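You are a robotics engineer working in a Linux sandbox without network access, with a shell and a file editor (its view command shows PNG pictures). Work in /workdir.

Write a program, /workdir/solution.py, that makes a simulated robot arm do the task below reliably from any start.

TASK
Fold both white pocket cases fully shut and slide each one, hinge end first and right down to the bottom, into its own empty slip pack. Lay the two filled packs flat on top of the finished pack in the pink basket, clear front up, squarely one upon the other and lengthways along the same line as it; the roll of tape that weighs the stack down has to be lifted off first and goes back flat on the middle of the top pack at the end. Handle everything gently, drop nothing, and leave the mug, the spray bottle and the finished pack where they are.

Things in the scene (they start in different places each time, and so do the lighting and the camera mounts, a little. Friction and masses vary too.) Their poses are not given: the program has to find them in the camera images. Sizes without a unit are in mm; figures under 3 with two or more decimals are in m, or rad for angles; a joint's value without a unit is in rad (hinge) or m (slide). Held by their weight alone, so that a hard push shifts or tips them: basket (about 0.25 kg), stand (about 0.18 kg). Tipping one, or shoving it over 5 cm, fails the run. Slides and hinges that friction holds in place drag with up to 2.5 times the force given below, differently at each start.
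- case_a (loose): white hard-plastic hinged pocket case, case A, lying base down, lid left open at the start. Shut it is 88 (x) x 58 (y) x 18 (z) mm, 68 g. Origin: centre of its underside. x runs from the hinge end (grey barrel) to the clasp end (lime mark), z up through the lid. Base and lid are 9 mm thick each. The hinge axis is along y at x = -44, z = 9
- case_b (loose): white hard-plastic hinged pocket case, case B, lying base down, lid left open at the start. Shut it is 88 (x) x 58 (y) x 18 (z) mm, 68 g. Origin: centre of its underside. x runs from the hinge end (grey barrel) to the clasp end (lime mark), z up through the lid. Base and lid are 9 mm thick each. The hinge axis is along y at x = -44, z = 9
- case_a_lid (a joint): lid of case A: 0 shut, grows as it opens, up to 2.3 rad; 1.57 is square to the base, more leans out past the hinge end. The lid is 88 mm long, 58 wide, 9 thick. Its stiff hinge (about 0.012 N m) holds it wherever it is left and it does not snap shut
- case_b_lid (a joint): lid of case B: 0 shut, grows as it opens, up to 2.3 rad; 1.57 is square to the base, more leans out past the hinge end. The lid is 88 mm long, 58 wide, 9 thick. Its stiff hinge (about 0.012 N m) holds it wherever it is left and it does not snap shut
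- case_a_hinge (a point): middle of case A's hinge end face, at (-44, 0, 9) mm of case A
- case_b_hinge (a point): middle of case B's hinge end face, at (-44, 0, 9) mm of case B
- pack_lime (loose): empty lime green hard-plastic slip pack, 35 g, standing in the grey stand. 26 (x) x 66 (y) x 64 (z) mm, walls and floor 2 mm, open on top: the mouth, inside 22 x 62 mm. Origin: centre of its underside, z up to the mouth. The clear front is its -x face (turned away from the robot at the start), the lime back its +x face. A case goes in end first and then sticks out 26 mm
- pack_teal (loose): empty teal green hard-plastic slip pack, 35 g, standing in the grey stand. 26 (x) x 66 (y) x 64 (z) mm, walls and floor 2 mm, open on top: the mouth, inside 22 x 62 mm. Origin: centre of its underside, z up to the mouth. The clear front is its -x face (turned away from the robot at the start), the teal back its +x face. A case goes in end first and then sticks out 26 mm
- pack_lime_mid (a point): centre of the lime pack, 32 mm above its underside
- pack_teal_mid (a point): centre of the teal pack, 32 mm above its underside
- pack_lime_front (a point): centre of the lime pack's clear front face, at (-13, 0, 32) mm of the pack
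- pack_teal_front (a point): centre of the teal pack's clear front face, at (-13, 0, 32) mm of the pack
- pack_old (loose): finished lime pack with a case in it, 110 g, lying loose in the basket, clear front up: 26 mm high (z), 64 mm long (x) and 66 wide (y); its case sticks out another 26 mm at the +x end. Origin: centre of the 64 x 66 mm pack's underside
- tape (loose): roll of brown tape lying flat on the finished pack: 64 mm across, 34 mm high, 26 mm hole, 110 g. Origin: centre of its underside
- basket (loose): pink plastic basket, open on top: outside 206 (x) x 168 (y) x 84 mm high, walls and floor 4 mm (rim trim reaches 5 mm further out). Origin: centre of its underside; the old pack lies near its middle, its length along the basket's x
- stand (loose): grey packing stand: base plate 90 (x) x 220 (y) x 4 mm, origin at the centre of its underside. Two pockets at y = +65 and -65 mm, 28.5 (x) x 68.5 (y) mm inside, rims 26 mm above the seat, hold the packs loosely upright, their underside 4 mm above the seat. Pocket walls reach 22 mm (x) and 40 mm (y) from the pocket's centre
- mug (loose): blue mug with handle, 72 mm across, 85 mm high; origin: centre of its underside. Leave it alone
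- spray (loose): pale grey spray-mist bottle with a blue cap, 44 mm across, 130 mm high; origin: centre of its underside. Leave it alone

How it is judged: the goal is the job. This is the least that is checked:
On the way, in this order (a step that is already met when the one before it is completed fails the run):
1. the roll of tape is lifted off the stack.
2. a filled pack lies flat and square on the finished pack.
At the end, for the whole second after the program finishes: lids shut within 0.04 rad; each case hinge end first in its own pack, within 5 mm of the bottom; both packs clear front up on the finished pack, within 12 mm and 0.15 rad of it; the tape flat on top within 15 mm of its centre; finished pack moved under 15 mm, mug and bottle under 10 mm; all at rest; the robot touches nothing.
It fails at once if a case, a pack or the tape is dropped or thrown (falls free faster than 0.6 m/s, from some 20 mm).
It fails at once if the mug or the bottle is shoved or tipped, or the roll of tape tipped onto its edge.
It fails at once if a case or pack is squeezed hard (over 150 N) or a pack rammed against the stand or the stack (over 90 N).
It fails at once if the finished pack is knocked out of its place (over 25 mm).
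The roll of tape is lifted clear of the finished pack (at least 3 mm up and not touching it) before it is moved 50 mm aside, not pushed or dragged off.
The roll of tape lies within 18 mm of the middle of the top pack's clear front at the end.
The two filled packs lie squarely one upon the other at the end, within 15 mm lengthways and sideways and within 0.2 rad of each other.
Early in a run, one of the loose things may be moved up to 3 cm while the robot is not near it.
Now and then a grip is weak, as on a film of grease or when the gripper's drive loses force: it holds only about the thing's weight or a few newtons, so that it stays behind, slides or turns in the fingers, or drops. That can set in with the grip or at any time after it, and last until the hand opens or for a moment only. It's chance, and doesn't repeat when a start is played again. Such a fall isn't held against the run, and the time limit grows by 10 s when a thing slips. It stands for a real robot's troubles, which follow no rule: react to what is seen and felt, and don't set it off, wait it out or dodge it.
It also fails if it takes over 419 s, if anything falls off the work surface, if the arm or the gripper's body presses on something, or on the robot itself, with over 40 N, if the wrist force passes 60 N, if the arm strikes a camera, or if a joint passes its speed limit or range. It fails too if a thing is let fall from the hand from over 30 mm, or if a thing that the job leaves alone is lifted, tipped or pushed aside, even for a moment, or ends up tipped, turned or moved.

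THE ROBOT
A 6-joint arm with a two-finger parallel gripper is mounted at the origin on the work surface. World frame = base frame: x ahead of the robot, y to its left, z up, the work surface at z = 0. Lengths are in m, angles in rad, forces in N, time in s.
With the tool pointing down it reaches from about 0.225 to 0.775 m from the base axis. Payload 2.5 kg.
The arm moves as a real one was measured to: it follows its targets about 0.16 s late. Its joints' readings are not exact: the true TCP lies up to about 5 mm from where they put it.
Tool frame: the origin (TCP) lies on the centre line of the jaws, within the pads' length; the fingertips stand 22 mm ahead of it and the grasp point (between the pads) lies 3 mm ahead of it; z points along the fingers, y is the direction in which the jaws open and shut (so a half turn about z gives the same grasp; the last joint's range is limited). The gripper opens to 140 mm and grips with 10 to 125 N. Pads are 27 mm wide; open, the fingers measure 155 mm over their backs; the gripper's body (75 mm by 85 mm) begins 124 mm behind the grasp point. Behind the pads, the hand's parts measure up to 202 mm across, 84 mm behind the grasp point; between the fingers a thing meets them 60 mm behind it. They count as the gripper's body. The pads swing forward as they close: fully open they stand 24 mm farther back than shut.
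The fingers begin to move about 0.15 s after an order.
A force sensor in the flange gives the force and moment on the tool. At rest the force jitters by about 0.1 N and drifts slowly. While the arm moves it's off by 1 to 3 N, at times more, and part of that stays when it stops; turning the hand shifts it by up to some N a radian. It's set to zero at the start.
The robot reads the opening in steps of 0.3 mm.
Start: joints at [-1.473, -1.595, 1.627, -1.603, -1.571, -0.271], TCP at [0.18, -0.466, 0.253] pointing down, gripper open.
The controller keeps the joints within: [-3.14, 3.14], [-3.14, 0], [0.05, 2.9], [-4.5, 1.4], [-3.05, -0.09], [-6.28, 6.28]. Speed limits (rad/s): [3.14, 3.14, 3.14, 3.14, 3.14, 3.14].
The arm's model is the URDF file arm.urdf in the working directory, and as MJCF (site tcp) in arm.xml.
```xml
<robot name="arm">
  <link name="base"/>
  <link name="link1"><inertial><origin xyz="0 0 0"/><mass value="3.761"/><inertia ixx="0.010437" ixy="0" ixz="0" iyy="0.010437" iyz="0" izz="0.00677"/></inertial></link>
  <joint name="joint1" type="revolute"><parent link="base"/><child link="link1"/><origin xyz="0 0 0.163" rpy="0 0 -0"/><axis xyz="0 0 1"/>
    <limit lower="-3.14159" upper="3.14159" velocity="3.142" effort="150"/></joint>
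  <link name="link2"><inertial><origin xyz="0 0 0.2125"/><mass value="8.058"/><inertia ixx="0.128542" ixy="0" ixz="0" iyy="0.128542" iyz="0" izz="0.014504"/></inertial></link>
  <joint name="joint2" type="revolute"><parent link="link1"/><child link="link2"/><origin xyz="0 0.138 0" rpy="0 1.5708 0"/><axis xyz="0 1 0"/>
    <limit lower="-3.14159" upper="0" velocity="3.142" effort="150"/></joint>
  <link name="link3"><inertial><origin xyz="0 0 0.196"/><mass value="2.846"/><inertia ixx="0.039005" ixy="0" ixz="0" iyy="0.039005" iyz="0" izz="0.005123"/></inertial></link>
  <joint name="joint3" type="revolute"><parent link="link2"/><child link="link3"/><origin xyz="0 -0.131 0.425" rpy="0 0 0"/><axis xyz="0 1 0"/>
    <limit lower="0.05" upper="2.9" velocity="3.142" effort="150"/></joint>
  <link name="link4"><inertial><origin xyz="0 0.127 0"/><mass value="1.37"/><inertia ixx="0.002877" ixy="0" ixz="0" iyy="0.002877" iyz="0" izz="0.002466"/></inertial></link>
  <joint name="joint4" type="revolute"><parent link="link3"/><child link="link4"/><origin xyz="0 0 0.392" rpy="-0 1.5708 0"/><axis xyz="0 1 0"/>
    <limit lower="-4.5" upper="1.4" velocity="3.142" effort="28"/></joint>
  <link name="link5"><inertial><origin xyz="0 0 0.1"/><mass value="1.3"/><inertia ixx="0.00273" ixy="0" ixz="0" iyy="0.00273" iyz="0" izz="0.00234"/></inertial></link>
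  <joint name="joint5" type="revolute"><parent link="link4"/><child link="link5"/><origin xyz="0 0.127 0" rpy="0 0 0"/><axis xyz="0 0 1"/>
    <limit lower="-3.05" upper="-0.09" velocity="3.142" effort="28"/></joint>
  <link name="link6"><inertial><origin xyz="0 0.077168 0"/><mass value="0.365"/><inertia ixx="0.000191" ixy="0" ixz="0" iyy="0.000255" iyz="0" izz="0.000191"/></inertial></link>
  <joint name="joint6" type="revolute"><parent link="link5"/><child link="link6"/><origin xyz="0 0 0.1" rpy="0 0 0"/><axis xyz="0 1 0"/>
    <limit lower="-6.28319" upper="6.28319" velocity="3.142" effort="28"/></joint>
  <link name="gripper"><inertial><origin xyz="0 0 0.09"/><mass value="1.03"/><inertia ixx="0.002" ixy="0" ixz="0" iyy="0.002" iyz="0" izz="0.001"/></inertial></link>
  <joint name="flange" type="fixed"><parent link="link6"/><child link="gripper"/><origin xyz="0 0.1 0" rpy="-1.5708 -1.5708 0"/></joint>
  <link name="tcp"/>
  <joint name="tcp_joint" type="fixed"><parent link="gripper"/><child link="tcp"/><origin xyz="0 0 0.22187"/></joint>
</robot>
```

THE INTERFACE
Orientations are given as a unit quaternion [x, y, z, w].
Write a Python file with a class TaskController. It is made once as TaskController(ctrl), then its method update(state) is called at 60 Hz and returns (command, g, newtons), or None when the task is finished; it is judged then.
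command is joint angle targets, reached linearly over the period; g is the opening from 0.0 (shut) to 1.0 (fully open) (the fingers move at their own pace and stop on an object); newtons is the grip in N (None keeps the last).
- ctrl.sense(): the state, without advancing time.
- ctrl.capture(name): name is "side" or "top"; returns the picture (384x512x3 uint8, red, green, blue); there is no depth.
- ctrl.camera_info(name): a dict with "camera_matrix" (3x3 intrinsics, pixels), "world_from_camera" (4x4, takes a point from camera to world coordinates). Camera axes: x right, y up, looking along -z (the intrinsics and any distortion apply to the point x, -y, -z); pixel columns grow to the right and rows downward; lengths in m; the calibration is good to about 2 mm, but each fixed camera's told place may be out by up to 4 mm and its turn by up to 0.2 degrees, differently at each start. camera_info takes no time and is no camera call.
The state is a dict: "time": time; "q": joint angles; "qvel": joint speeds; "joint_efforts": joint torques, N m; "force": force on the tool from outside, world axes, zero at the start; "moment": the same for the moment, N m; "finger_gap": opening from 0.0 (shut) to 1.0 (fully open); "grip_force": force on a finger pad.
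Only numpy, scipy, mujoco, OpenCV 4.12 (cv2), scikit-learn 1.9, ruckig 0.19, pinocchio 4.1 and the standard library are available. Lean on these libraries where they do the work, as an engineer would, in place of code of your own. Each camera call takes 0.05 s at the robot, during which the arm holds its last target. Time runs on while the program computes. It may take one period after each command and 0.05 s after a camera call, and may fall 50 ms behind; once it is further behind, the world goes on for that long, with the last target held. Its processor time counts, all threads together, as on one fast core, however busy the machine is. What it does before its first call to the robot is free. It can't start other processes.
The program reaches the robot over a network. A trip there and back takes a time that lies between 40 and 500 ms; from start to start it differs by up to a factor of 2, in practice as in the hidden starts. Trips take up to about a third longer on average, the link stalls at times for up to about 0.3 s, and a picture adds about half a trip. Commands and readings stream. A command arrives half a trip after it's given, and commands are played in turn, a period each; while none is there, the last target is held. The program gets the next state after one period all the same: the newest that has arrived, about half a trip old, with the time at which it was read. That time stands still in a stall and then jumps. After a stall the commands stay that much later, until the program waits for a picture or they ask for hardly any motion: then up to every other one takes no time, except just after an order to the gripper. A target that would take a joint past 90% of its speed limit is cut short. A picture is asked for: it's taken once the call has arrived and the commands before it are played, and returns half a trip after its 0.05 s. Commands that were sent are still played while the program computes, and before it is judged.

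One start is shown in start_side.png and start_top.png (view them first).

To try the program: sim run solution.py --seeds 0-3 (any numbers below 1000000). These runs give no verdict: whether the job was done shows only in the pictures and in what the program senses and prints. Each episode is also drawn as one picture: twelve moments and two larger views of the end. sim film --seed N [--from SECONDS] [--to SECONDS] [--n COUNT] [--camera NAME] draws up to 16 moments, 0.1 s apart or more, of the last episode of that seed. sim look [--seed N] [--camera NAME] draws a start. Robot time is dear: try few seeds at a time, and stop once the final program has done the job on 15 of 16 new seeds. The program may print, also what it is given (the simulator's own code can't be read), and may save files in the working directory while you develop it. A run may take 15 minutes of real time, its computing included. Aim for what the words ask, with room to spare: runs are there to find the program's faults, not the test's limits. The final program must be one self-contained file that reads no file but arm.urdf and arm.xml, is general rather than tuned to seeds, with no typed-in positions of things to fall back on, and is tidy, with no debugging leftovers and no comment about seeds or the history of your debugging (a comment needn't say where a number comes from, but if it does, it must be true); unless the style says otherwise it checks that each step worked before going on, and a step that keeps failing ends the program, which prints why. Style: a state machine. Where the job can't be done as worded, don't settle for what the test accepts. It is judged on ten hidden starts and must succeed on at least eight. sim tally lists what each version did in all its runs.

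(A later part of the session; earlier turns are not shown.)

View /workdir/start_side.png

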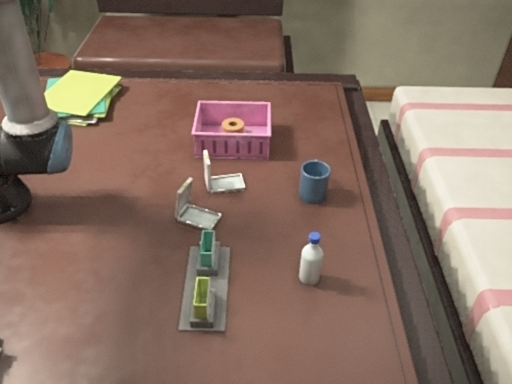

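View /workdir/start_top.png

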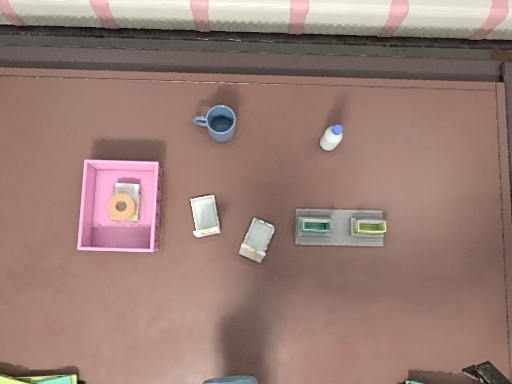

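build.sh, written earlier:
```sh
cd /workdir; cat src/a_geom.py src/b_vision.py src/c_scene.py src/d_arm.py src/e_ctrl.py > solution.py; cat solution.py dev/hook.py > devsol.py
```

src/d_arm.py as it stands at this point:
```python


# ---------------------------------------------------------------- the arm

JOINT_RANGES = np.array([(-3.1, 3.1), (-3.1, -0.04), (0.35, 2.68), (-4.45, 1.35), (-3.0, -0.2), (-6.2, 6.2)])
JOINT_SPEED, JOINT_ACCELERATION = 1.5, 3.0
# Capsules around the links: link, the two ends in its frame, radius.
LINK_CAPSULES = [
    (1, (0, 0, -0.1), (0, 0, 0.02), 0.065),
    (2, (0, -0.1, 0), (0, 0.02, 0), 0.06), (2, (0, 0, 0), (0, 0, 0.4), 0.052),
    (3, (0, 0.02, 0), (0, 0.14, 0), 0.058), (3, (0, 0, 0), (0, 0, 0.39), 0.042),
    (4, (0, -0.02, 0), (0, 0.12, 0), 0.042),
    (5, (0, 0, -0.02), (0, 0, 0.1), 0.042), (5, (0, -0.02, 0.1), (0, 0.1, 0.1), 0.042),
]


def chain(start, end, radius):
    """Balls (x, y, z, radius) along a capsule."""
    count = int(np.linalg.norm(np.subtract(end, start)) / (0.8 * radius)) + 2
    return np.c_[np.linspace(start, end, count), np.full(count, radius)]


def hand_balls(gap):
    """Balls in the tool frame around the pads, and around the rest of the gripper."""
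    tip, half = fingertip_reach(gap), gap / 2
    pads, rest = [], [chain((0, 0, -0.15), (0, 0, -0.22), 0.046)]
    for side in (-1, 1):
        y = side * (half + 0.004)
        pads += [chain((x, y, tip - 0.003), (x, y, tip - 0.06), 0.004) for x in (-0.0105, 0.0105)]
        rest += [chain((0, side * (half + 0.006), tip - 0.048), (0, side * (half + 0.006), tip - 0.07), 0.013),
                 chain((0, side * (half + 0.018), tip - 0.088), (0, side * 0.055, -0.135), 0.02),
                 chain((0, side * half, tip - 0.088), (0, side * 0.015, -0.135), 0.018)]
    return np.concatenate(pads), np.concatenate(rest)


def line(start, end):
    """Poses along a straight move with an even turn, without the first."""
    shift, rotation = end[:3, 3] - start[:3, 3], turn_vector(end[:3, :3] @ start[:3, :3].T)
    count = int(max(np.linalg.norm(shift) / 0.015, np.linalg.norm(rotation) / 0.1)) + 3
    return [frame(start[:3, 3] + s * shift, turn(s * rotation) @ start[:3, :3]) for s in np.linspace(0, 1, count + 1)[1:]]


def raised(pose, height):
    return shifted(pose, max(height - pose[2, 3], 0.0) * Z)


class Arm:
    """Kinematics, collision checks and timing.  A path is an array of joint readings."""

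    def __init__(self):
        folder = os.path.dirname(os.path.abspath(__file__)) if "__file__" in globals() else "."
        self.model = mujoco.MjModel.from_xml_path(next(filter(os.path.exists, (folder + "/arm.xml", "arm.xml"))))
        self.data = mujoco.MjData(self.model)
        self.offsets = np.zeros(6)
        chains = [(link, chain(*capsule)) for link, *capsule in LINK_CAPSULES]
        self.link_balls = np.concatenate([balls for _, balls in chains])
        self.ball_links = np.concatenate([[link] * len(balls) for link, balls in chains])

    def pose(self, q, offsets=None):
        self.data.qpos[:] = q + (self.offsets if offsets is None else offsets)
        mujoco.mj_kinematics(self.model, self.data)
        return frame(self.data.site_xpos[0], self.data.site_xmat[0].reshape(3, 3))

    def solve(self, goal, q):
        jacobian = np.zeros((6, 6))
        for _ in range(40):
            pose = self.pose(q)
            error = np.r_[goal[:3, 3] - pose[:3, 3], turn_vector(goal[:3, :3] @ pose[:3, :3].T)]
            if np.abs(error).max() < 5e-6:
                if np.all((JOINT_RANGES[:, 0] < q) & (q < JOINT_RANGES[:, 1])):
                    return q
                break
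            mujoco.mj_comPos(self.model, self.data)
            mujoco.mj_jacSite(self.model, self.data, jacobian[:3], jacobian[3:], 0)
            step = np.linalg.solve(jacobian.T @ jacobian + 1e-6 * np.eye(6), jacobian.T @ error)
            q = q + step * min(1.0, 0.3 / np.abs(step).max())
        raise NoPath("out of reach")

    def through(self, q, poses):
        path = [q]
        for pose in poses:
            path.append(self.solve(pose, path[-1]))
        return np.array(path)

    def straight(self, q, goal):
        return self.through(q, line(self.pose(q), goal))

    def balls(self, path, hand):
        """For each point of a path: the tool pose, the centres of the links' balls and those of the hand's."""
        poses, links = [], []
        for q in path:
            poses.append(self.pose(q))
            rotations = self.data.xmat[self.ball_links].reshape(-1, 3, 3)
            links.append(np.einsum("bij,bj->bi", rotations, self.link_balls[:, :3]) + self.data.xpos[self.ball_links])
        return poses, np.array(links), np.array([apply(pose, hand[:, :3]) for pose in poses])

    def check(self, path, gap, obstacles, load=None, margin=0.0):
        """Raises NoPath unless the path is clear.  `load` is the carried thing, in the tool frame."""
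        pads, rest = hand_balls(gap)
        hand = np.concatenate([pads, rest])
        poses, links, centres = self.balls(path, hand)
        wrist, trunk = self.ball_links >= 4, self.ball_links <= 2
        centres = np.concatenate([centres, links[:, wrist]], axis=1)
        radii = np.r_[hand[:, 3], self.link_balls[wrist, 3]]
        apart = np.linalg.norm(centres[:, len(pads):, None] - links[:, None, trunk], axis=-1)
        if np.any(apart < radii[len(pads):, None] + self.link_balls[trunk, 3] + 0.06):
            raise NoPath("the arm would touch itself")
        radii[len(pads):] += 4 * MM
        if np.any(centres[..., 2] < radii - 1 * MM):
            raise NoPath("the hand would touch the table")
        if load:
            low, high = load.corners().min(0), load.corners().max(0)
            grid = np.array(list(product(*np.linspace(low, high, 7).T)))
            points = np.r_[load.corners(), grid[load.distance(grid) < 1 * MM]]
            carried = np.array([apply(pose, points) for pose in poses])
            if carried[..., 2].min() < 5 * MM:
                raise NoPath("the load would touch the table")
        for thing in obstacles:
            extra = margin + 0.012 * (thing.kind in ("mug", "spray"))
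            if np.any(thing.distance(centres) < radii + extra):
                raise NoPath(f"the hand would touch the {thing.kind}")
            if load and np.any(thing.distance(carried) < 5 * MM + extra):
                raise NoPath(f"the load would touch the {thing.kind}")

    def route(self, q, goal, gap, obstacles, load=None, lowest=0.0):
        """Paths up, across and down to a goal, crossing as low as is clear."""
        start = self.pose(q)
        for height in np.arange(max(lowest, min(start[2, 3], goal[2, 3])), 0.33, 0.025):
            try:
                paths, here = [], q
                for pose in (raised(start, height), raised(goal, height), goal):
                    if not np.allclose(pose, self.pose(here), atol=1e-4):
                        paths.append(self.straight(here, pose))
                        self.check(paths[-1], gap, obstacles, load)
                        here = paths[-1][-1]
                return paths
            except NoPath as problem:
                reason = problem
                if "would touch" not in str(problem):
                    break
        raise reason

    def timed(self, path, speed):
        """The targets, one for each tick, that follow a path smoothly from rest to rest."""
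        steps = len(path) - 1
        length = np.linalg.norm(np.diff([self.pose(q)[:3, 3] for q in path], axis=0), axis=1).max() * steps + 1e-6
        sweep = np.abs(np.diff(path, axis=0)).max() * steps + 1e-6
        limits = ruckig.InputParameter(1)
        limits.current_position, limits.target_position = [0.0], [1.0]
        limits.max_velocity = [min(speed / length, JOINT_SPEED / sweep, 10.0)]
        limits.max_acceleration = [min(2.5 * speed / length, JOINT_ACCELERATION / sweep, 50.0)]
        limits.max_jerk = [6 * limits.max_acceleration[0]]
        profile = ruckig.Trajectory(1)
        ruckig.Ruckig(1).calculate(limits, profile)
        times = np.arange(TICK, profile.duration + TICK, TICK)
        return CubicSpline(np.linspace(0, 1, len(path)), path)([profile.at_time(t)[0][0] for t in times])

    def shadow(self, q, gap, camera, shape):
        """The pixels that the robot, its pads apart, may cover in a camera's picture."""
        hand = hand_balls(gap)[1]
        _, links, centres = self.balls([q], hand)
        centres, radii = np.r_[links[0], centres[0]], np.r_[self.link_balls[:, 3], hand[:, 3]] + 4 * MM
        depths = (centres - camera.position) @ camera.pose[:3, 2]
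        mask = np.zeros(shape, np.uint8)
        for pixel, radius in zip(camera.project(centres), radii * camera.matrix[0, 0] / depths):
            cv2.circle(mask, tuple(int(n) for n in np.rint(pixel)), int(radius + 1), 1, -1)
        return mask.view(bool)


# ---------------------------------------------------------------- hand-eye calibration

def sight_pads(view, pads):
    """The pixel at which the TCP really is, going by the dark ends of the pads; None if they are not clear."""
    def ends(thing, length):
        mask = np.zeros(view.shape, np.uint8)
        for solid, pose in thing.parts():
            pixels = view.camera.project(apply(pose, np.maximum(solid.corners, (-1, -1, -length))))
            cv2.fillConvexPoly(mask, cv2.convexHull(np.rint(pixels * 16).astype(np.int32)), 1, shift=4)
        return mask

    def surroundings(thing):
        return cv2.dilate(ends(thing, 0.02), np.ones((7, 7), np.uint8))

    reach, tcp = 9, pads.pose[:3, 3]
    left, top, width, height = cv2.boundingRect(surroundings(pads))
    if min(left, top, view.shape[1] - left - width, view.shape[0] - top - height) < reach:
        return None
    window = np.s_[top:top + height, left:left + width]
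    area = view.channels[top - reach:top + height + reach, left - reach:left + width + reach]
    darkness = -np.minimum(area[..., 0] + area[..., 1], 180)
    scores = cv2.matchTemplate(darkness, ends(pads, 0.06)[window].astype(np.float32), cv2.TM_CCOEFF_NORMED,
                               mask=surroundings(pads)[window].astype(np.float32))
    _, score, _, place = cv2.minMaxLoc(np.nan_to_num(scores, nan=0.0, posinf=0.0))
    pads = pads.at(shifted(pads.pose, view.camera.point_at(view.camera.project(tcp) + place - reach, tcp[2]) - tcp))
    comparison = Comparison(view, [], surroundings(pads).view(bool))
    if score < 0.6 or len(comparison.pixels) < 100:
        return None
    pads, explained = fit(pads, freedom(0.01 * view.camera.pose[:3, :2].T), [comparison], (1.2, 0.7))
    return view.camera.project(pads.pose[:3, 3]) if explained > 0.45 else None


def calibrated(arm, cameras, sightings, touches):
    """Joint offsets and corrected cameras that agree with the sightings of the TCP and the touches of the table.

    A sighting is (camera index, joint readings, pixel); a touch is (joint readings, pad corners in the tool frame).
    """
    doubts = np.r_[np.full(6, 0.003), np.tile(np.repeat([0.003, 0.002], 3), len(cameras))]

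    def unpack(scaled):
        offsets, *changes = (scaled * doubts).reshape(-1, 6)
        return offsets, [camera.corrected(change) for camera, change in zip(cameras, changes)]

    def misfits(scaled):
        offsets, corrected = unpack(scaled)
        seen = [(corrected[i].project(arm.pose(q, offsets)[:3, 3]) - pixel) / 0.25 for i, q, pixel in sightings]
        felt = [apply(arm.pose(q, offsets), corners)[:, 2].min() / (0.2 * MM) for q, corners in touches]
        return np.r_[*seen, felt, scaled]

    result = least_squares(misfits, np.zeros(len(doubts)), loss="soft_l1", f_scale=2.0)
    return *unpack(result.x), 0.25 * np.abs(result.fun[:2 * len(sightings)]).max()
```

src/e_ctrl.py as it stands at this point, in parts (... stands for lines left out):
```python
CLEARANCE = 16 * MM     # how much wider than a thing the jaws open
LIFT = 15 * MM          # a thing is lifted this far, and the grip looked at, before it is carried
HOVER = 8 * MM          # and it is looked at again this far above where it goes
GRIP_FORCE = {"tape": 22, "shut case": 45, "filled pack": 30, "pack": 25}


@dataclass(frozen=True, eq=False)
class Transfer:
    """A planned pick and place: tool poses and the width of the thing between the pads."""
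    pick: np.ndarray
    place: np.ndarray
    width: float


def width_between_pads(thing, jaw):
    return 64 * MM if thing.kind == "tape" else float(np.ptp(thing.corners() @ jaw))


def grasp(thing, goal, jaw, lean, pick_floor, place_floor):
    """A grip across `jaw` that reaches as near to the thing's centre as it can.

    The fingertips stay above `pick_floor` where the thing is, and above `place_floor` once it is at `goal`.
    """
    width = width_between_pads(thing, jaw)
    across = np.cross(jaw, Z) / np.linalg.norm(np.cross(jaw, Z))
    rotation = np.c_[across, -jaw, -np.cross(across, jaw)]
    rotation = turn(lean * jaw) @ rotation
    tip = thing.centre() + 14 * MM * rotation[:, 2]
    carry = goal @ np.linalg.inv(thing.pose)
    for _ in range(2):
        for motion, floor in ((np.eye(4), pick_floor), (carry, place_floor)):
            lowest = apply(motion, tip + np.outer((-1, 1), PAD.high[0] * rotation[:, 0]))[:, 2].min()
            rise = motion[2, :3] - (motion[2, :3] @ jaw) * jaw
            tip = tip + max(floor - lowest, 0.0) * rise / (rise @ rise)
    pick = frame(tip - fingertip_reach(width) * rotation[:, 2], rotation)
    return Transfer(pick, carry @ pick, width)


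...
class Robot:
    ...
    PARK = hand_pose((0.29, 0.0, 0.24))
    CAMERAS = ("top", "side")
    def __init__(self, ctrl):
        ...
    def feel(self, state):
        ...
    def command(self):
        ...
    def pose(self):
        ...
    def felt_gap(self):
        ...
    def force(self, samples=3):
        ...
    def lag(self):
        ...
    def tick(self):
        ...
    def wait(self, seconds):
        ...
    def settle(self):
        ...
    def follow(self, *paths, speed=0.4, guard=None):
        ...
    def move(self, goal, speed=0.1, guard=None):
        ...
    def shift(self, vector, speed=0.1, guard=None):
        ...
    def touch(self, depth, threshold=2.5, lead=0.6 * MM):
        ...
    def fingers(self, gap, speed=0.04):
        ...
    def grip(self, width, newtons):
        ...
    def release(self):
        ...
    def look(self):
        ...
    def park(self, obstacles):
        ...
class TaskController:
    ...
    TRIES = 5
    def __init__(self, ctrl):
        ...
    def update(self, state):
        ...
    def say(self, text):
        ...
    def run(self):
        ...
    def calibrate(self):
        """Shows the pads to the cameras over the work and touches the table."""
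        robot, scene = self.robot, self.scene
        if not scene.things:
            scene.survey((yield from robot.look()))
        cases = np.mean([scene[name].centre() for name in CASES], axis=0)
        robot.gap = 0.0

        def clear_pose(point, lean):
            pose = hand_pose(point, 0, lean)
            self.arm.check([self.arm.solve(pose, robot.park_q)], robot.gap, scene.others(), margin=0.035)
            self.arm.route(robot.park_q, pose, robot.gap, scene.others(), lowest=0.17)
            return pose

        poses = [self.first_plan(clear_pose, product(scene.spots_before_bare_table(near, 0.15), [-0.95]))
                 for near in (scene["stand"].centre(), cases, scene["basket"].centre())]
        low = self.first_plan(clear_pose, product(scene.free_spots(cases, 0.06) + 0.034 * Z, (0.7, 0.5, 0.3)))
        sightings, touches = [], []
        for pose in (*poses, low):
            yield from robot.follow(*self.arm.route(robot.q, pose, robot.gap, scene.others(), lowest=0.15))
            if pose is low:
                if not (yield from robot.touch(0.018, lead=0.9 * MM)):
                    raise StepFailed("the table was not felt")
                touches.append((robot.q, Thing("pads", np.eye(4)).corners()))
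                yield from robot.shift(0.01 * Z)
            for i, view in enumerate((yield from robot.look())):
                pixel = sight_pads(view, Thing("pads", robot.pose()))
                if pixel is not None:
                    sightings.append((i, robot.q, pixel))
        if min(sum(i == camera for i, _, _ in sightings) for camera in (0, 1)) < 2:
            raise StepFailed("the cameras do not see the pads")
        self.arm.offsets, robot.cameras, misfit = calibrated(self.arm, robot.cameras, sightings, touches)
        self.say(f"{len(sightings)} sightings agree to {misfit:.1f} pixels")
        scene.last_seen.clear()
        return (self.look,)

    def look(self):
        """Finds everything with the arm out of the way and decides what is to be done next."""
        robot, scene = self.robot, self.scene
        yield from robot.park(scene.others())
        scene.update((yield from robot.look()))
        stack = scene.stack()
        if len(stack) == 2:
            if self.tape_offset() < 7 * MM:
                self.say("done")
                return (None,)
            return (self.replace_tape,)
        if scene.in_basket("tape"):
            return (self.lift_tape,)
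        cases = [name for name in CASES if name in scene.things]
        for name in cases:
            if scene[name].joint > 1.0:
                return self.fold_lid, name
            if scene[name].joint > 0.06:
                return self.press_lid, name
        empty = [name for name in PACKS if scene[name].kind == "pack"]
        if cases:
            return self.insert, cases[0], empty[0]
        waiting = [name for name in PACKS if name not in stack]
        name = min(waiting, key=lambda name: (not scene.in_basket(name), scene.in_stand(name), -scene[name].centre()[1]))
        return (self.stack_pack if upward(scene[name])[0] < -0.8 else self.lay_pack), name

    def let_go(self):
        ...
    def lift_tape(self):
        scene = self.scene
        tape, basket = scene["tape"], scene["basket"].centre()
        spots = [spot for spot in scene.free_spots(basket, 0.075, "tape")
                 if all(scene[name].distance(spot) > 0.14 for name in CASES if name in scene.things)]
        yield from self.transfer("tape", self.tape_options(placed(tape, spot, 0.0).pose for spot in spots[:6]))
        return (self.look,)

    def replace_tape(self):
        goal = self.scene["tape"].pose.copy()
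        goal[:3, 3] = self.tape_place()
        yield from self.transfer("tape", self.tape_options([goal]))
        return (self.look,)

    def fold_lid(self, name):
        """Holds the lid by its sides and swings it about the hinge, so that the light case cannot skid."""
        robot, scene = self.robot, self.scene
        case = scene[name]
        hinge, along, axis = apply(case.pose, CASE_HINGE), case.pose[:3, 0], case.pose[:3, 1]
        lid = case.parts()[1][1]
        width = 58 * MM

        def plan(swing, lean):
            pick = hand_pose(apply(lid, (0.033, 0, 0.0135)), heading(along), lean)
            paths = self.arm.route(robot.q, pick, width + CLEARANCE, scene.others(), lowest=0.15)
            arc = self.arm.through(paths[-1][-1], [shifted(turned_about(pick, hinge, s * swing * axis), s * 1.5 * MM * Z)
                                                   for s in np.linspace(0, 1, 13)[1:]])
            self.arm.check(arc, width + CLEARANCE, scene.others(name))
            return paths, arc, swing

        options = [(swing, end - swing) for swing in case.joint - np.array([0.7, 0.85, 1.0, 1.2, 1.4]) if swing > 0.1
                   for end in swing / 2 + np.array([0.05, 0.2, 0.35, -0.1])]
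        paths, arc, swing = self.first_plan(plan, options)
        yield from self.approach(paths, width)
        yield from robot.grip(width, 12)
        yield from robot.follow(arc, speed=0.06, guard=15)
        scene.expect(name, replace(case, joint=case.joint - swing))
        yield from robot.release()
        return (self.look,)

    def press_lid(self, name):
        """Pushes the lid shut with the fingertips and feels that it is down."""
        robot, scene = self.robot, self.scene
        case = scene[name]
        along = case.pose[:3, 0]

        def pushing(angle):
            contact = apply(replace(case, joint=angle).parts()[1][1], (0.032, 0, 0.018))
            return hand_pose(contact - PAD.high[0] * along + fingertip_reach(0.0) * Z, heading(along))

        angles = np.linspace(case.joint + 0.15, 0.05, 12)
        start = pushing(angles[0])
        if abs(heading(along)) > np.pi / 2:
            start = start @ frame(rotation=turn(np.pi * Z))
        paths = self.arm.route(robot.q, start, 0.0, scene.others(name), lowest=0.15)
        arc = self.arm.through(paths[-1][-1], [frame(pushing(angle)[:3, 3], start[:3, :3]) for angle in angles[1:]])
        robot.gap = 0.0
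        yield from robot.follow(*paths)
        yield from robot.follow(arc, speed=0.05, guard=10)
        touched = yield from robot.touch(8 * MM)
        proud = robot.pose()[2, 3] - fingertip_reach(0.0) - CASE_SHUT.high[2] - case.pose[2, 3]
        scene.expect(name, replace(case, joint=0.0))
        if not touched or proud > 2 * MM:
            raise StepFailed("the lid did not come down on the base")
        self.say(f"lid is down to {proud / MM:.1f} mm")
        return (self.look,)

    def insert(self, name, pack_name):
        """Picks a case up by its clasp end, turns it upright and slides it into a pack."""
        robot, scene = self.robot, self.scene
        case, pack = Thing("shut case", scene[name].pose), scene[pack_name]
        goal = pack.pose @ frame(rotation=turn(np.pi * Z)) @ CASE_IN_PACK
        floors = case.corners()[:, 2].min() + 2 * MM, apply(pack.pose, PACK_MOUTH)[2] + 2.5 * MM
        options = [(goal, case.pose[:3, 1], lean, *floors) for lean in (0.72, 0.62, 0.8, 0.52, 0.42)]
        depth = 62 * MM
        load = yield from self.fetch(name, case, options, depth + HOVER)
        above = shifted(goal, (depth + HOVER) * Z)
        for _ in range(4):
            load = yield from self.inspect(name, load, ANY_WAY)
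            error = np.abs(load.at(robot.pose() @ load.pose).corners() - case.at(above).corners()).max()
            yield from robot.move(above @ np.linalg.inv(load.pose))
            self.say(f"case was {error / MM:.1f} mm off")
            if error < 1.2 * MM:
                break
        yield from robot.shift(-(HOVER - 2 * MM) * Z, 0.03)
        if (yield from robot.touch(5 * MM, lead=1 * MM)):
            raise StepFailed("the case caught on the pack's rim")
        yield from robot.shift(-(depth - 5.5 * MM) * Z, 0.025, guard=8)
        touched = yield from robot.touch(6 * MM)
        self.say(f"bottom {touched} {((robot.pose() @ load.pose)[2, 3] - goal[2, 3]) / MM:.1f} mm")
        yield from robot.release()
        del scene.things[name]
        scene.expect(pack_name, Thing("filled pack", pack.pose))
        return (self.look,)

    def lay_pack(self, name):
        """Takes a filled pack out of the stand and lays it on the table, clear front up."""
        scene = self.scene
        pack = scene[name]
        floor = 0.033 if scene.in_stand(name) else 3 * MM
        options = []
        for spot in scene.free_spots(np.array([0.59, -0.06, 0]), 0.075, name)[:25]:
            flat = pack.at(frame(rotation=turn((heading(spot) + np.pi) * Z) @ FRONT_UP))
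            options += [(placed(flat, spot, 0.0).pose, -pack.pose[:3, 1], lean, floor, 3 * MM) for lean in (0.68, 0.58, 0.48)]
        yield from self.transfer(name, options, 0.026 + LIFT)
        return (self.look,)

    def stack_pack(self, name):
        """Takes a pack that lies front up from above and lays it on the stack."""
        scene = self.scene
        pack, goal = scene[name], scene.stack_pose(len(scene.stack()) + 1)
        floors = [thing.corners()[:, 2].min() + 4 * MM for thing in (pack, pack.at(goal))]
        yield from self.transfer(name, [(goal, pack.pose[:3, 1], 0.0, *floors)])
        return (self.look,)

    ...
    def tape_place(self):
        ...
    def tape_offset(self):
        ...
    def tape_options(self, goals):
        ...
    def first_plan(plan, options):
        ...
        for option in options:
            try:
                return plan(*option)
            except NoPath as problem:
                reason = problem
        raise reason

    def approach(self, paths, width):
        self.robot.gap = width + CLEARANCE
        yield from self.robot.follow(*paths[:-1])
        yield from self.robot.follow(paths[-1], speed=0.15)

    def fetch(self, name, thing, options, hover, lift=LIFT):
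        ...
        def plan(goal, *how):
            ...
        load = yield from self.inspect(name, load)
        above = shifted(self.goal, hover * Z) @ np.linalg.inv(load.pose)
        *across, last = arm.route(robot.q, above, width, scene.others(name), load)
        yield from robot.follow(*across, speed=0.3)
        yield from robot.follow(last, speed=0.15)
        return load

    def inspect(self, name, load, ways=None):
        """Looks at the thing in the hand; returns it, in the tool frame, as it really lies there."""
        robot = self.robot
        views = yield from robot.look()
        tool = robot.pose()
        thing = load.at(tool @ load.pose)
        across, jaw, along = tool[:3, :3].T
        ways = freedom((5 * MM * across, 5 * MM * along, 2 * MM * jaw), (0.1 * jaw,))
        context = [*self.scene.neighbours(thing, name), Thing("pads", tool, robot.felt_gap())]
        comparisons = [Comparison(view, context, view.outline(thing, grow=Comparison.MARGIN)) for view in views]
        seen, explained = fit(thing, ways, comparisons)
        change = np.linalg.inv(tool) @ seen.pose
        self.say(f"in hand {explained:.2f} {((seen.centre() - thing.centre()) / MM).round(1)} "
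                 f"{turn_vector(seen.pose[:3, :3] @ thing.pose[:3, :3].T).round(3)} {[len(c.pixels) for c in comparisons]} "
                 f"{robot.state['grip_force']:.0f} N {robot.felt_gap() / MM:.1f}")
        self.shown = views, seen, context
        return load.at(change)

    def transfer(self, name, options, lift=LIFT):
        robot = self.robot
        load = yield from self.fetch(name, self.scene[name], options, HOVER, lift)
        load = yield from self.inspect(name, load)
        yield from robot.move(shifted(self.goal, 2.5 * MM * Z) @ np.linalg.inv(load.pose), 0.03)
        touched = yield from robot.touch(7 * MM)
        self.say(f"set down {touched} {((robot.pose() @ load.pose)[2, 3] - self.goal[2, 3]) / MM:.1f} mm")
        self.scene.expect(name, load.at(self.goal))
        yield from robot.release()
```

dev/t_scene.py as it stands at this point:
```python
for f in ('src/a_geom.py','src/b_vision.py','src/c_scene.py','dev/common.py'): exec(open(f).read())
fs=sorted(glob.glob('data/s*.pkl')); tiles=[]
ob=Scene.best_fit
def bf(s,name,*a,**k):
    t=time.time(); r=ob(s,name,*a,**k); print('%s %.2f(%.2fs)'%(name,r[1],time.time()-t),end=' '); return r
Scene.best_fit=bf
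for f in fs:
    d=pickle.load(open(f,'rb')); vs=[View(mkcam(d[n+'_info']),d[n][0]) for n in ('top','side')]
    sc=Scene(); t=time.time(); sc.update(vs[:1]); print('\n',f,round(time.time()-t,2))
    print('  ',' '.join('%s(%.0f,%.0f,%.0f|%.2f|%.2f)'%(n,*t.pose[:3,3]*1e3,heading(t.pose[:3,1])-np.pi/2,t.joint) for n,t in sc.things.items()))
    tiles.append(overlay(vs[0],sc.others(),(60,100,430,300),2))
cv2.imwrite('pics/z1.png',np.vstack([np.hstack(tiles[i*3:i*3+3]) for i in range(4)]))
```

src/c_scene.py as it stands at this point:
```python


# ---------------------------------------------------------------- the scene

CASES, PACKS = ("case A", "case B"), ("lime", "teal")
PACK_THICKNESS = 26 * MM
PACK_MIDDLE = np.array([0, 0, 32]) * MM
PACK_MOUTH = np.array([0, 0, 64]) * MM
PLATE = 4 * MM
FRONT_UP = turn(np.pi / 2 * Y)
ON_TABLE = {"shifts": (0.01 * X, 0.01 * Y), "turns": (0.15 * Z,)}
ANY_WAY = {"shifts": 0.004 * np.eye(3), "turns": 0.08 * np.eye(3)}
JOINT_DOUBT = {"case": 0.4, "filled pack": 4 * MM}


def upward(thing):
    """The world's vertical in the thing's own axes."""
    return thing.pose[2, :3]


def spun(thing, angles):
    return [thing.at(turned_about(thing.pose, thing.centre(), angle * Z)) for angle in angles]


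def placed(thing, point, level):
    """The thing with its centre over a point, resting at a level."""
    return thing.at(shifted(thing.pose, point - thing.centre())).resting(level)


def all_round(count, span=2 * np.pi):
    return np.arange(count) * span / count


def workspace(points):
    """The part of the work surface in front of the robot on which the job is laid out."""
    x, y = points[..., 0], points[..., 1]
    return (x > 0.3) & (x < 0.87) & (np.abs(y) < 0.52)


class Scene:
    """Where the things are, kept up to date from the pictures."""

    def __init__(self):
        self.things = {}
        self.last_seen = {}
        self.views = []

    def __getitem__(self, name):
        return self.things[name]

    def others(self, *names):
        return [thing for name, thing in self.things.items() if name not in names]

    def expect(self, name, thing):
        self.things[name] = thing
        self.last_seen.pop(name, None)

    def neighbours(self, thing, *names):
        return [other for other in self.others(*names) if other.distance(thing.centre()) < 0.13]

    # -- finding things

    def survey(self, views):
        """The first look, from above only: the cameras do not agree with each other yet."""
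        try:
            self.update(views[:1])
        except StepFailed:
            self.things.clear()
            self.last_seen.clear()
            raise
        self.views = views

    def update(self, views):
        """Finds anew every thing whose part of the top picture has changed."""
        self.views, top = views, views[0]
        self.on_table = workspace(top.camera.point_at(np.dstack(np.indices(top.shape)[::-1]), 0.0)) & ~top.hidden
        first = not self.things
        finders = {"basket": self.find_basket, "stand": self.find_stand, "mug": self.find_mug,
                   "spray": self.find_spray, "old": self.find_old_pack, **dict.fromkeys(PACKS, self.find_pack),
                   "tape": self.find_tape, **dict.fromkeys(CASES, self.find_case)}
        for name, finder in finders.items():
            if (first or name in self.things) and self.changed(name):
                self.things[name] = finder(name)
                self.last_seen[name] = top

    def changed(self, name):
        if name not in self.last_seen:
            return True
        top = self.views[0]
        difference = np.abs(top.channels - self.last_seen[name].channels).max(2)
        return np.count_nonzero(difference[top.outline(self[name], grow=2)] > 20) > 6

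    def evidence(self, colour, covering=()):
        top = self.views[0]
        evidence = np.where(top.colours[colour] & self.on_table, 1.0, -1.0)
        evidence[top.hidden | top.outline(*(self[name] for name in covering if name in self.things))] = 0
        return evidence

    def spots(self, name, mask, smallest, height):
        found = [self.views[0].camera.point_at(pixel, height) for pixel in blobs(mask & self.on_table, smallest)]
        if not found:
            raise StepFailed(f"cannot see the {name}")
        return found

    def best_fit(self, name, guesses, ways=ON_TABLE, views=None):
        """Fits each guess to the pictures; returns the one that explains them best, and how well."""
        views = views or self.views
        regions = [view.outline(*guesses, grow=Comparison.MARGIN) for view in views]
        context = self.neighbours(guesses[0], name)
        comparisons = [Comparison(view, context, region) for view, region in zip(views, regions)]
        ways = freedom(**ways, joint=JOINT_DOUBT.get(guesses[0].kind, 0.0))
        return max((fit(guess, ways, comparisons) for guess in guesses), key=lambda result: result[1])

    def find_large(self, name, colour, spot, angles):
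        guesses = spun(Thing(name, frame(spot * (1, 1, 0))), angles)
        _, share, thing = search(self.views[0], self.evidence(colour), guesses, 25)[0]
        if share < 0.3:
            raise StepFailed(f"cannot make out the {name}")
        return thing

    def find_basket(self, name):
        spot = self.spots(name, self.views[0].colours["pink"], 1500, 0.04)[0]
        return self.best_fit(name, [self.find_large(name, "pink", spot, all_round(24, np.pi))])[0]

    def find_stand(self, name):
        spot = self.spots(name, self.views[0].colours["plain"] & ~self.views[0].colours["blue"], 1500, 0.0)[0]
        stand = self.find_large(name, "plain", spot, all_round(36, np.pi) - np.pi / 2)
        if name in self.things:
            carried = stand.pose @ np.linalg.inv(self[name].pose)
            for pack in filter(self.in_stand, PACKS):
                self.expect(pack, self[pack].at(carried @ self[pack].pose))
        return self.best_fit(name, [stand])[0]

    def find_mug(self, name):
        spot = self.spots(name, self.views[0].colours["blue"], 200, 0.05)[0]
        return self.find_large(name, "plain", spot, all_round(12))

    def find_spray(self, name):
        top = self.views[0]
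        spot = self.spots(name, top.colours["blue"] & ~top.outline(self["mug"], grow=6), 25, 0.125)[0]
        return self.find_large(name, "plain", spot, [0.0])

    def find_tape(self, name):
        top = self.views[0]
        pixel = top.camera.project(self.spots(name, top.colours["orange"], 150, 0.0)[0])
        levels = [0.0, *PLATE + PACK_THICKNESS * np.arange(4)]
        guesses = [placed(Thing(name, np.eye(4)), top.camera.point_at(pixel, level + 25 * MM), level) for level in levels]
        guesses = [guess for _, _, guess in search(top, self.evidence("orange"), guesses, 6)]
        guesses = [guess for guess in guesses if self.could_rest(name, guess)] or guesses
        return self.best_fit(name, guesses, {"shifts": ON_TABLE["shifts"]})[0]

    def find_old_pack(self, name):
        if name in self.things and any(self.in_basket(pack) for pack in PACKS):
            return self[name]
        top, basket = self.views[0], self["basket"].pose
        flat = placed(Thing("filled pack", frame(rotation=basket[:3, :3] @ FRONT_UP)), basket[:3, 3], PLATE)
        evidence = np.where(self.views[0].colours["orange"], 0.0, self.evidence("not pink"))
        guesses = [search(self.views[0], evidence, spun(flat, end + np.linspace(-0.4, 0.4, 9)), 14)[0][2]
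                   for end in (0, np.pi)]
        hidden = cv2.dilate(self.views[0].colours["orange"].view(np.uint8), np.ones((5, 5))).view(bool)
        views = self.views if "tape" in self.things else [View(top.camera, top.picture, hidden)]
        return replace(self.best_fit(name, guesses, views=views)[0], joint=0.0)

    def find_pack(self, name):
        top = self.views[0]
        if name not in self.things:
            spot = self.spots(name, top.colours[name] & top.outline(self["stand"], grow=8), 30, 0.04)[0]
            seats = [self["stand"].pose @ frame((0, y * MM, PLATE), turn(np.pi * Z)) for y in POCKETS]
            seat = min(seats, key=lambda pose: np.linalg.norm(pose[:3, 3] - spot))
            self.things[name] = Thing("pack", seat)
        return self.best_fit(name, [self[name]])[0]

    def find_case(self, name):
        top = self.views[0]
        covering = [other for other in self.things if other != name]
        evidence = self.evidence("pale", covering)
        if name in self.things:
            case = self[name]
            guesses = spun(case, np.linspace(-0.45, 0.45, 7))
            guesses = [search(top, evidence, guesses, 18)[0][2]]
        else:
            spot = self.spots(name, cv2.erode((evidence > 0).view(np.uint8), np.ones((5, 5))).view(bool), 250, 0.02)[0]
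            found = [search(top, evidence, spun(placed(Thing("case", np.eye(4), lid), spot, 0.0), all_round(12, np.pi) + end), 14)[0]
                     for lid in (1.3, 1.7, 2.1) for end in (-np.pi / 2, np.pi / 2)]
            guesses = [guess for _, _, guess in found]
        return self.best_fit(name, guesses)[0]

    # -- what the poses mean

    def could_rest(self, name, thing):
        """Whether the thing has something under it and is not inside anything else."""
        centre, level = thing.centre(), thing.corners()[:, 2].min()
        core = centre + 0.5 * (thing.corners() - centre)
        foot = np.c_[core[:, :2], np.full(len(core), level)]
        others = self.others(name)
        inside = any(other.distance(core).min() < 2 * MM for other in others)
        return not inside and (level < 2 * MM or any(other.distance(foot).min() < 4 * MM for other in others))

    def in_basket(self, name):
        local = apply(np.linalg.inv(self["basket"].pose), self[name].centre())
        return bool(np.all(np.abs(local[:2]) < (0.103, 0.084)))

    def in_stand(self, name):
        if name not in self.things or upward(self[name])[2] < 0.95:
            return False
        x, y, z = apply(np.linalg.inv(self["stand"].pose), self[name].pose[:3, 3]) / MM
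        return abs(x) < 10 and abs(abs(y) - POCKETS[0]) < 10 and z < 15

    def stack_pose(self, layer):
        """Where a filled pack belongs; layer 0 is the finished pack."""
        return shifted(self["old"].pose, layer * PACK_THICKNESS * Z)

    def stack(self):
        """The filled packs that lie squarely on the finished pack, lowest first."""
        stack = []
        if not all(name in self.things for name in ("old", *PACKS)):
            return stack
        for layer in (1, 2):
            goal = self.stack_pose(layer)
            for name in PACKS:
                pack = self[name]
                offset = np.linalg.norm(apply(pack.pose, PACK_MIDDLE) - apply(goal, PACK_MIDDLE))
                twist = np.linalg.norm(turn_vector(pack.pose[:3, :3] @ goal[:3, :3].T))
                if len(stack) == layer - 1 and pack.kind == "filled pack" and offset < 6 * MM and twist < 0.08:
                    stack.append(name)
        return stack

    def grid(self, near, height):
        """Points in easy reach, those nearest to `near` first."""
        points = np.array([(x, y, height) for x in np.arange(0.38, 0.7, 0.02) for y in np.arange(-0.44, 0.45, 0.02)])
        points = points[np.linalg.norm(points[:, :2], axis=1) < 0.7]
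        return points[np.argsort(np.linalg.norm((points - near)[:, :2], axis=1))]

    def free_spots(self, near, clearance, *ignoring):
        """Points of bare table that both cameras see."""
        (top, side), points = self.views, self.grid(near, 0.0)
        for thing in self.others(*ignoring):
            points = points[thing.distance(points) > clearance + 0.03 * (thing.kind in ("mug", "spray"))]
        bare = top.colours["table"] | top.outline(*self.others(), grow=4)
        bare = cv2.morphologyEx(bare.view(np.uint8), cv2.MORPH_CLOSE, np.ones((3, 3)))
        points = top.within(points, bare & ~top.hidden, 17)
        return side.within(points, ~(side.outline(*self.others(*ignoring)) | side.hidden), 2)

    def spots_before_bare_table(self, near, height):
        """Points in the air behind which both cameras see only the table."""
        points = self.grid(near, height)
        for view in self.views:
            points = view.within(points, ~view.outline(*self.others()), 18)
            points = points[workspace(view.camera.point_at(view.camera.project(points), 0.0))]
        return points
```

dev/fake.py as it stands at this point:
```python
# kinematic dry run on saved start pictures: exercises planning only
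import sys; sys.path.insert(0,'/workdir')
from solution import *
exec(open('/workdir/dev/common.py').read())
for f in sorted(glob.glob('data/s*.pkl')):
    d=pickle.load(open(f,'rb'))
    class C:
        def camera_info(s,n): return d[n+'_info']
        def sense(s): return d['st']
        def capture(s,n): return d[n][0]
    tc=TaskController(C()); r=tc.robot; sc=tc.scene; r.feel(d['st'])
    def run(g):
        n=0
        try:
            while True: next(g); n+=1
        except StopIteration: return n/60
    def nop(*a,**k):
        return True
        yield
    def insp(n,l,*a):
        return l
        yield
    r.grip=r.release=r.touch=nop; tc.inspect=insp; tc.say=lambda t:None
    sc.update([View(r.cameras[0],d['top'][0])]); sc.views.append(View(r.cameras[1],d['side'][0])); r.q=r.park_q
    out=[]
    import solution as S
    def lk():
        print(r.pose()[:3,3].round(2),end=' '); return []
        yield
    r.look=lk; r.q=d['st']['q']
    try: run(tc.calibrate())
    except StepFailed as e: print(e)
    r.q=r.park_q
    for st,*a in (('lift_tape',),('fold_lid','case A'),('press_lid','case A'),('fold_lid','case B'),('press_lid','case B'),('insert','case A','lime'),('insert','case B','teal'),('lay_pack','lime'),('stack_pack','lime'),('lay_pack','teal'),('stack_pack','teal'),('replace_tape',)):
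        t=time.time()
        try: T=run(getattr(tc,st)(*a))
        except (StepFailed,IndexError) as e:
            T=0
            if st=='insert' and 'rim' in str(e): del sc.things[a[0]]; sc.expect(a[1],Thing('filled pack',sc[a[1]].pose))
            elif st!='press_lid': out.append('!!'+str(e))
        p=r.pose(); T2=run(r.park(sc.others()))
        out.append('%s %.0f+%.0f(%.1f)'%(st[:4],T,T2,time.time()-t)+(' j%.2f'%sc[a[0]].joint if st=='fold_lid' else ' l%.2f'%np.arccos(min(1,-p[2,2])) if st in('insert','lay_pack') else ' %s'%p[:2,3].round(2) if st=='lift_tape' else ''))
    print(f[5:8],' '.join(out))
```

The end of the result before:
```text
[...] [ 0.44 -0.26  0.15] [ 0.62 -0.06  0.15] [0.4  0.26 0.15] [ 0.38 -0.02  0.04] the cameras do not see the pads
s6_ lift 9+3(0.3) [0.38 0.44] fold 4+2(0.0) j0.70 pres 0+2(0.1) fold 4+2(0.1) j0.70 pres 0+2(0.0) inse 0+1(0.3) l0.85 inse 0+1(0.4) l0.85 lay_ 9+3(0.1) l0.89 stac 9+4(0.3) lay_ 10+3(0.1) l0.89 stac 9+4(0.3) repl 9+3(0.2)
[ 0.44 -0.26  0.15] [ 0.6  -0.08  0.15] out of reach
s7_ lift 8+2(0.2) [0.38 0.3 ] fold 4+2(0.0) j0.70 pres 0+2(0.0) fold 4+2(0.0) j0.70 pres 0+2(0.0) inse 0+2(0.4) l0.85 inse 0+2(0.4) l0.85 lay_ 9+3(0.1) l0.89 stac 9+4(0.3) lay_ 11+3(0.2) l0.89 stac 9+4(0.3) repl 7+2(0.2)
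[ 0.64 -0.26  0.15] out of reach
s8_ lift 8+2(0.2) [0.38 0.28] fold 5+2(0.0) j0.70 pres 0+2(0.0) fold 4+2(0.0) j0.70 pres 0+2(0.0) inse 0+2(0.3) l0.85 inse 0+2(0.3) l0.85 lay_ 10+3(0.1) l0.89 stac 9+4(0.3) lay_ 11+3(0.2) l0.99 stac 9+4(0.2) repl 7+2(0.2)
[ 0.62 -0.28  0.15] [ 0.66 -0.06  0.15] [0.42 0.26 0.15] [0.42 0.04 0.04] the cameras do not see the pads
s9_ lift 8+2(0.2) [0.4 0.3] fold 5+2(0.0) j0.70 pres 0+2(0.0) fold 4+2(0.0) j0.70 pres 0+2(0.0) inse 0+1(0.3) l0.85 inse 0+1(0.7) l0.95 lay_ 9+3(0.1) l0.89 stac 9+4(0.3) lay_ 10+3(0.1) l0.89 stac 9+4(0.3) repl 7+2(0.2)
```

```bash
cd /workdir; python - <<'E'
exec(open('dev/ed.py').read())
between('d_arm.py','    def route(self','    def timed(','''    def across(self, q, goal):
        """A straight move or, where that would leave the arm's reach on the way, an even move of the joints."""
        try:
            return self.straight(q, goal)
        except NoPath:
            return np.linspace(q, self.solve(goal, q), 30)

    def route(self, q, goal, gap, obstacles, load=None, lowest=0.0):
        """Paths up, across and down to a goal, crossing as low as is clear."""
        start = self.pose(q)
        reason = NoPath("it is too high")
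        for height in np.arange(max(lowest, min(start[2, 3], goal[2, 3])), 0.3, 0.025):
            try:
                paths, here = [], q
                for mover, pose in ((self.straight, raised(start, height)), (self.across, raised(goal, height)),
                                    (self.straight, goal)):
                    if not np.allclose(pose, self.pose(here), atol=1e-4):
                        paths.append(mover(here, pose))
                        self.check(paths[-1], gap, obstacles, load)
                        here = paths[-1][-1]
                return paths
            except NoPath as problem:
                reason = problem
        raise reason

''')
sub('e_ctrl.py','''        options = [(goal, case.pose[:3, 1], lean, *floors) for lean in (0.72, 0.62, 0.8, 0.52, 0.42)]
        depth = 62 * MM
        load = yield from self.fetch(name, case, options, depth + HOVER)
''','''        options = [(goal, case.pose[:3, 1], lean, *floors) for lean in (0.72, 0.62, 0.8, 0.52)]
        depth = 62 * MM
        try:
            plan = self.plan_fetch(name, case, options, depth + HOVER)
        except NoPath:
            return self.lay_out, name
        load = yield from self.fetch(name, plan)
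''')
between('e_ctrl.py','    def lay_pack(self','    def stack_pack(','''    def lay_out(self, name):
        """Sets a thing down on free table, turned a step nearer to the way it is needed."""
        scene, thing = self.scene, self.scene[name]
        if name in CASES:
            thing, up, near = Thing("shut case", thing.pose), Z * np.sign(upward(thing)[2] or 1), (0.5, 0.03, 0)
        else:
            lying_well = thing.kind == "filled pack" and upward(thing)[0] < 0.7 and abs(upward(thing)[1]) < 0.7
            up, near = -X if lying_well else Z, (0.59, -0.06, 0)
        was_up = np.eye(3)[np.argmax(np.abs(upward(thing)))]
        jaw = Y if abs(was_up @ Y) < 0.5 else np.abs(np.cross(Y, up))
        floor = thing.corners()[:, 2].min() + (29 * MM if scene.in_stand(name) else 3 * MM)
        turning = abs(upward(thing) @ up) < 0.7
        leans = (0.68, 0.58, 0.48, -0.68, -0.58, -0.48, 0.85, -0.85) if turning else (0.0, 0.3, -0.3, 0.55, -0.55)
        options = []
        for spot in scene.free_spots(np.array(near), 0.075, name)[:30:2]:
            for side in (1, -1):
                sideways = side * turn(heading(spot) * Z) @ Y
                goal = thing.at(frame(rotation=Rotation.align_vectors([Z, sideways], [up, jaw])[0].as_matrix()))
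                if name not in CASES or goal.pose[:3, 0] @ spot > 0:
                    options += [(placed(goal, spot, 0.0).pose, thing.pose[:3, :3] @ jaw, lean, floor, 3 * MM)
                                for lean in leans]
        yield from self.transfer(name, thing, options, LIFT + 0.022 * scene.in_stand(name))
        return (self.look,)

''')
sub('e_ctrl.py','else self.lay_pack), name','else self.lay_out), name')
sub('e_ctrl.py','self.transfer("tape", self.tape_options(placed','self.transfer("tape", tape, self.tape_options(placed')
sub('e_ctrl.py','self.transfer("tape", self.tape_options([goal]))','self.transfer("tape", self.scene["tape"], self.tape_options([goal]))')
sub('e_ctrl.py','self.transfer(name, [(goal, pack.pose[:3, 1], 0.0, *floors)])','self.transfer(name, pack, [(goal, pack.pose[:3, 1], 0.0, *floors)])')
between('e_ctrl.py','    def approach(self','    def inspect(','''    def approach(self, name, paths, gap):
        """Goes over a thing, makes sure that it has not been moved meanwhile, and goes down to it."""
        robot, scene = self.robot, self.scene
        robot.gap = gap
        yield from robot.follow(*paths[:-1])
        if not scene.still_there(name, (yield from robot.look()), Thing("pads", robot.pose(), robot.felt_gap())):
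            raise StepFailed("it is no longer where it was seen")
        yield from robot.follow(paths[-1], speed=0.12)

    def plan_fetch(self, name, thing, options, hover, lift=LIFT):
        """Plans to pick a thing up and bring it to `hover` above a goal.  Options are arguments for `grasp`."""
        robot, scene, arm = self.robot, self.scene, self.arm

        def plan(goal, *how):
            pick, width = grasp(thing, goal, *how)
            if pick[:3, 0] @ robot.PARK[:3, 0] < 0:
                pick = pick @ frame(rotation=turn(np.pi * Z))
            load, gap = thing.at(np.linalg.inv(pick) @ thing.pose), width + CLEARANCE
            place = goal @ np.linalg.inv(load.pose)
            if place[2, 2] > -0.4:
                raise NoPath("the hand would lie too flat")
            q = arm.solve(pick, robot.q)
            arm.check([q], gap, scene.others())
            arm.check([arm.solve(place, q)], gap, scene.others(name))
            there = arm.route(robot.q, pick, gap, scene.others(), lowest=0.15)
            up = arm.straight(there[-1][-1], shifted(pick, lift * Z))
            arm.route(up[-1], shifted(place, hover * Z), width, scene.others(name), load)
            return Fetch(there, up, load, width, goal, hover)

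        return self.first_plan(plan, options)

    def fetch(self, name, plan):
        """Carries out a planned fetch; returns the thing in the tool frame."""
        robot = self.robot
        yield from self.approach(name, plan.there, plan.width + CLEARANCE)
        yield from robot.grip(plan.width, GRIP_FORCE[plan.load.kind])
        yield from robot.follow(plan.up, speed=0.06)
        load = yield from self.inspect(name, plan.load)
        above = shifted(plan.goal, plan.hover * Z) @ np.linalg.inv(load.pose)
        *across, last = self.arm.route(robot.q, above, plan.width, self.scene.others(name), load)
        yield from robot.follow(*across, speed=0.3)
        yield from robot.follow(last, speed=0.2)
        return load

''')
between('e_ctrl.py','    def transfer(self',None,'''    def transfer(self, name, thing, options, lift=LIFT):
        robot = self.robot
        plan = self.plan_fetch(name, thing, options, HOVER, lift)
        load = yield from self.fetch(name, plan)
        load = yield from self.inspect(name, load)
        yield from robot.move(shifted(plan.goal, 2.5 * MM * Z) @ np.linalg.inv(load.pose), 0.03)
        touched = yield from robot.touch(7 * MM)
        self.say(f"set down {touched} {((robot.pose() @ load.pose)[2, 3] - plan.goal[2, 3]) / MM:.1f} mm")
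        self.scene.expect(name, self.scene[name].at(plan.goal))
        yield from robot.release()
''')
between('e_ctrl.py','class Transfer:','def width_between','''class Fetch:
    """A plan: the paths to a thing and up with it, the thing in the tool frame, and where it is to go."""
    there: list
    up: np.ndarray
    load: Thing
    width: float
    goal: np.ndarray
    hover: float


''')
sub('e_ctrl.py','''    pick = frame(tip - fingertip_reach(width) * rotation[:, 2], rotation)
    return Transfer(pick, carry @ pick, width)''','''    return frame(tip - fingertip_reach(width) * rotation[:, 2], rotation), width''')
sub('e_ctrl.py','self.approach(paths, width)','self.approach(name, paths, width + CLEARANCE)')
sub('e_ctrl.py','''        robot.gap = 0.0
        yield from robot.follow(*paths)
''','''        yield from self.approach(name, paths, 0.0)
''')
sub('c_scene.py','''    def evidence(self''','''    def still_there(self, name, views, pads):
        thing = self[name]
        context = [*self.neighbours(thing, name), pads]
        comparisons = [Comparison(view, context, view.outline(thing, grow=Comparison.MARGIN)) for view in views]
        seen, explained = fit(thing, freedom(ON_TABLE["shifts"]), comparisons)
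        print(f"          still {explained:.2f} {((seen.centre() - thing.centre()) / MM).round(1)}")
        return explained > 0.25 and np.linalg.norm(seen.centre() - thing.centre()) < 4 * MM

    def evidence(self''')
s=open('dev/fake.py').read().replace("lay_pack","lay_out").replace("tc.inspect=insp;","tc.inspect=insp; sc.still_there=lambda *a:True;").replace("    r.q=r.park_q\n","    r.q=r.park_q; r.look=nop\n")
s=s.replace("('insert','case A','lime'),","('insert','case A','lime'),('lay_out','case A'),('insert','case A','lime'),").replace("        t=time.time()\n","        t=time.time()\n        if a and a[0] not in sc.things: continue\n")
open('dev/fake.py','w').write(s)
E
sh build.sh; OMP_NUM_THREADS=1 python dev/fake.py | cut -c1-330
```

```text
[ 0.62 -0.22  0.15] [ 0.66 -0.04  0.15] [0.4  0.26 0.15] [ 0.6  -0.02  0.04] the cameras do not see the pads
s0_ lift 8+2(0.2) [0.38 0.28] fold 5+2(0.0) j0.70 pres 0+2(0.0) fold 5+2(0.0) j0.70 pres 0+2(0.0) inse 0+2(0.3) l0.85 inse 0+2(0.5) l0.85 lay_ 10+3(0.3) l0.89 stac 9+4(0.3) lay_ 11+3(0.3) l0.89 stac 9+4(0.3) repl 7+2(0.2)
[ 0.44 -0.26  0.15] [ 0.62 -0.08  0.15] [0.38 0.26 0.15] [0.42 0.   0.04] the cameras do not see the pads
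s10 lift 8+3(0.2) [0.38 0.44] fold 5+2(0.0) j0.70 pres 0+2(0.0) fold 4+2(0.0) j0.70 pres 0+2(0.0) inse 0+2(0.4) l0.85 inse 0+2(0.4) l0.85 lay_ 10+3(0.2) l0.89 stac 9+3(0.3) lay_ 11+3(0.2) l0.89 stac 9+3(0.3) repl 7+2(0.2)
[ 0.62 -0.24  0.15] [ 0.64 -0.08  0.15] [0.42 0.26 0.15] [0.62 0.02 0.04] the cameras do not see the pads
s11 lift 8+2(0.2) [0.4 0.3] fold 5+2(0.0) j0.70 pres 0+2(0.0) fold 5+2(0.0) j0.70 pres 0+2(0.0) inse 0+1(0.3) l0.85 inse 0+1(0.5) l0.85 lay_ 10+4(0.3) l0.72 stac 8+3(0.3) lay_ 10+3(0.3) l0.89 stac 9+4(0.3) repl 7+2(0.2)
[ 0.44 -0.28  0.15] [ 0.64 -0.08  0.15] [0.4  0.24 0.15] [0.4  0.   0.04] the cameras do not see the pads
s1_ lift 8+2(0.2) [0.38 0.3 ] fold 5+2(0.0) j0.70 pres 0+2(0.0) fold 4+2(0.0) j0.70 pres 0+2(0.0) inse 0+2(0.3) l0.85 inse 0+1(0.4) l0.85 lay_ 9+3(0.3) l0.89 stac 10+4(0.2) lay_ 10+3(0.3) l0.89 stac 9+4(0.3) repl 7+2(0.2)
[ 0.62 -0.24  0.15] [ 0.64 -0.08  0.15] [0.4  0.26 0.15] [0.6  0.02 0.04] the cameras do not see the pads
s2_ lift 8+3(0.2) [0.4  0.34] fold 5+2(0.0) j0.70 pres 0+2(0.0) fold 4+2(0.0) j0.70 pres 0+2(0.0) inse 0+2(0.4) l1.05 inse 0+1(0.4) l0.85 lay_ 10+4(0.5) l0.72 stac 8+3(0.3) lay_ 10+3(0.5) l0.89 stac 8+3(0.3) repl 7+2(0.2)
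[ 0.62 -0.22  0.15] [ 0.62 -0.08  0.15] [0.38 0.26 0.15] [0.58 0.02 0.04] the cameras do not see the pads
s3_ lift 8+2(0.2) [0.38 0.34] fold 5+2(0.0) j0.70 pres 0+2(0.0) fold 4+2(0.0) j0.70 pres 0+2(0.0) inse 0+0(0.0) l0.00 lay_ 5+2(0.1) l0.00 inse 0+2(0.4) l0.85 inse 0+2(0.3) l0.85 lay_ 11+3(0.5) l0.89 stac 9+3(0.3) lay_ 10+4(0.4) l0.72 stac 8+2(0.2) repl 7+2(0.2)
[ 0.62 -0.22  0.15] [ 0.38 -0.14  0.15] out of reach
Traceback (most recent call last):
  File "/workdir/dev/fake.py", line 42, in <module>
    p=r.pose(); T2=run(r.park(sc.others()))
                   ~~~^^^^^^^^^^^^^^^^^^^^^
  File "/workdir/dev/fake.py", line 15, in run
    while True: next(g); n+=1
                ~~~~^^^
  File "/workdir/solution.py", line 1146, in park
    raise StepFailed("there is no clear way back")
solution.StepFailed: there is no clear way back
```

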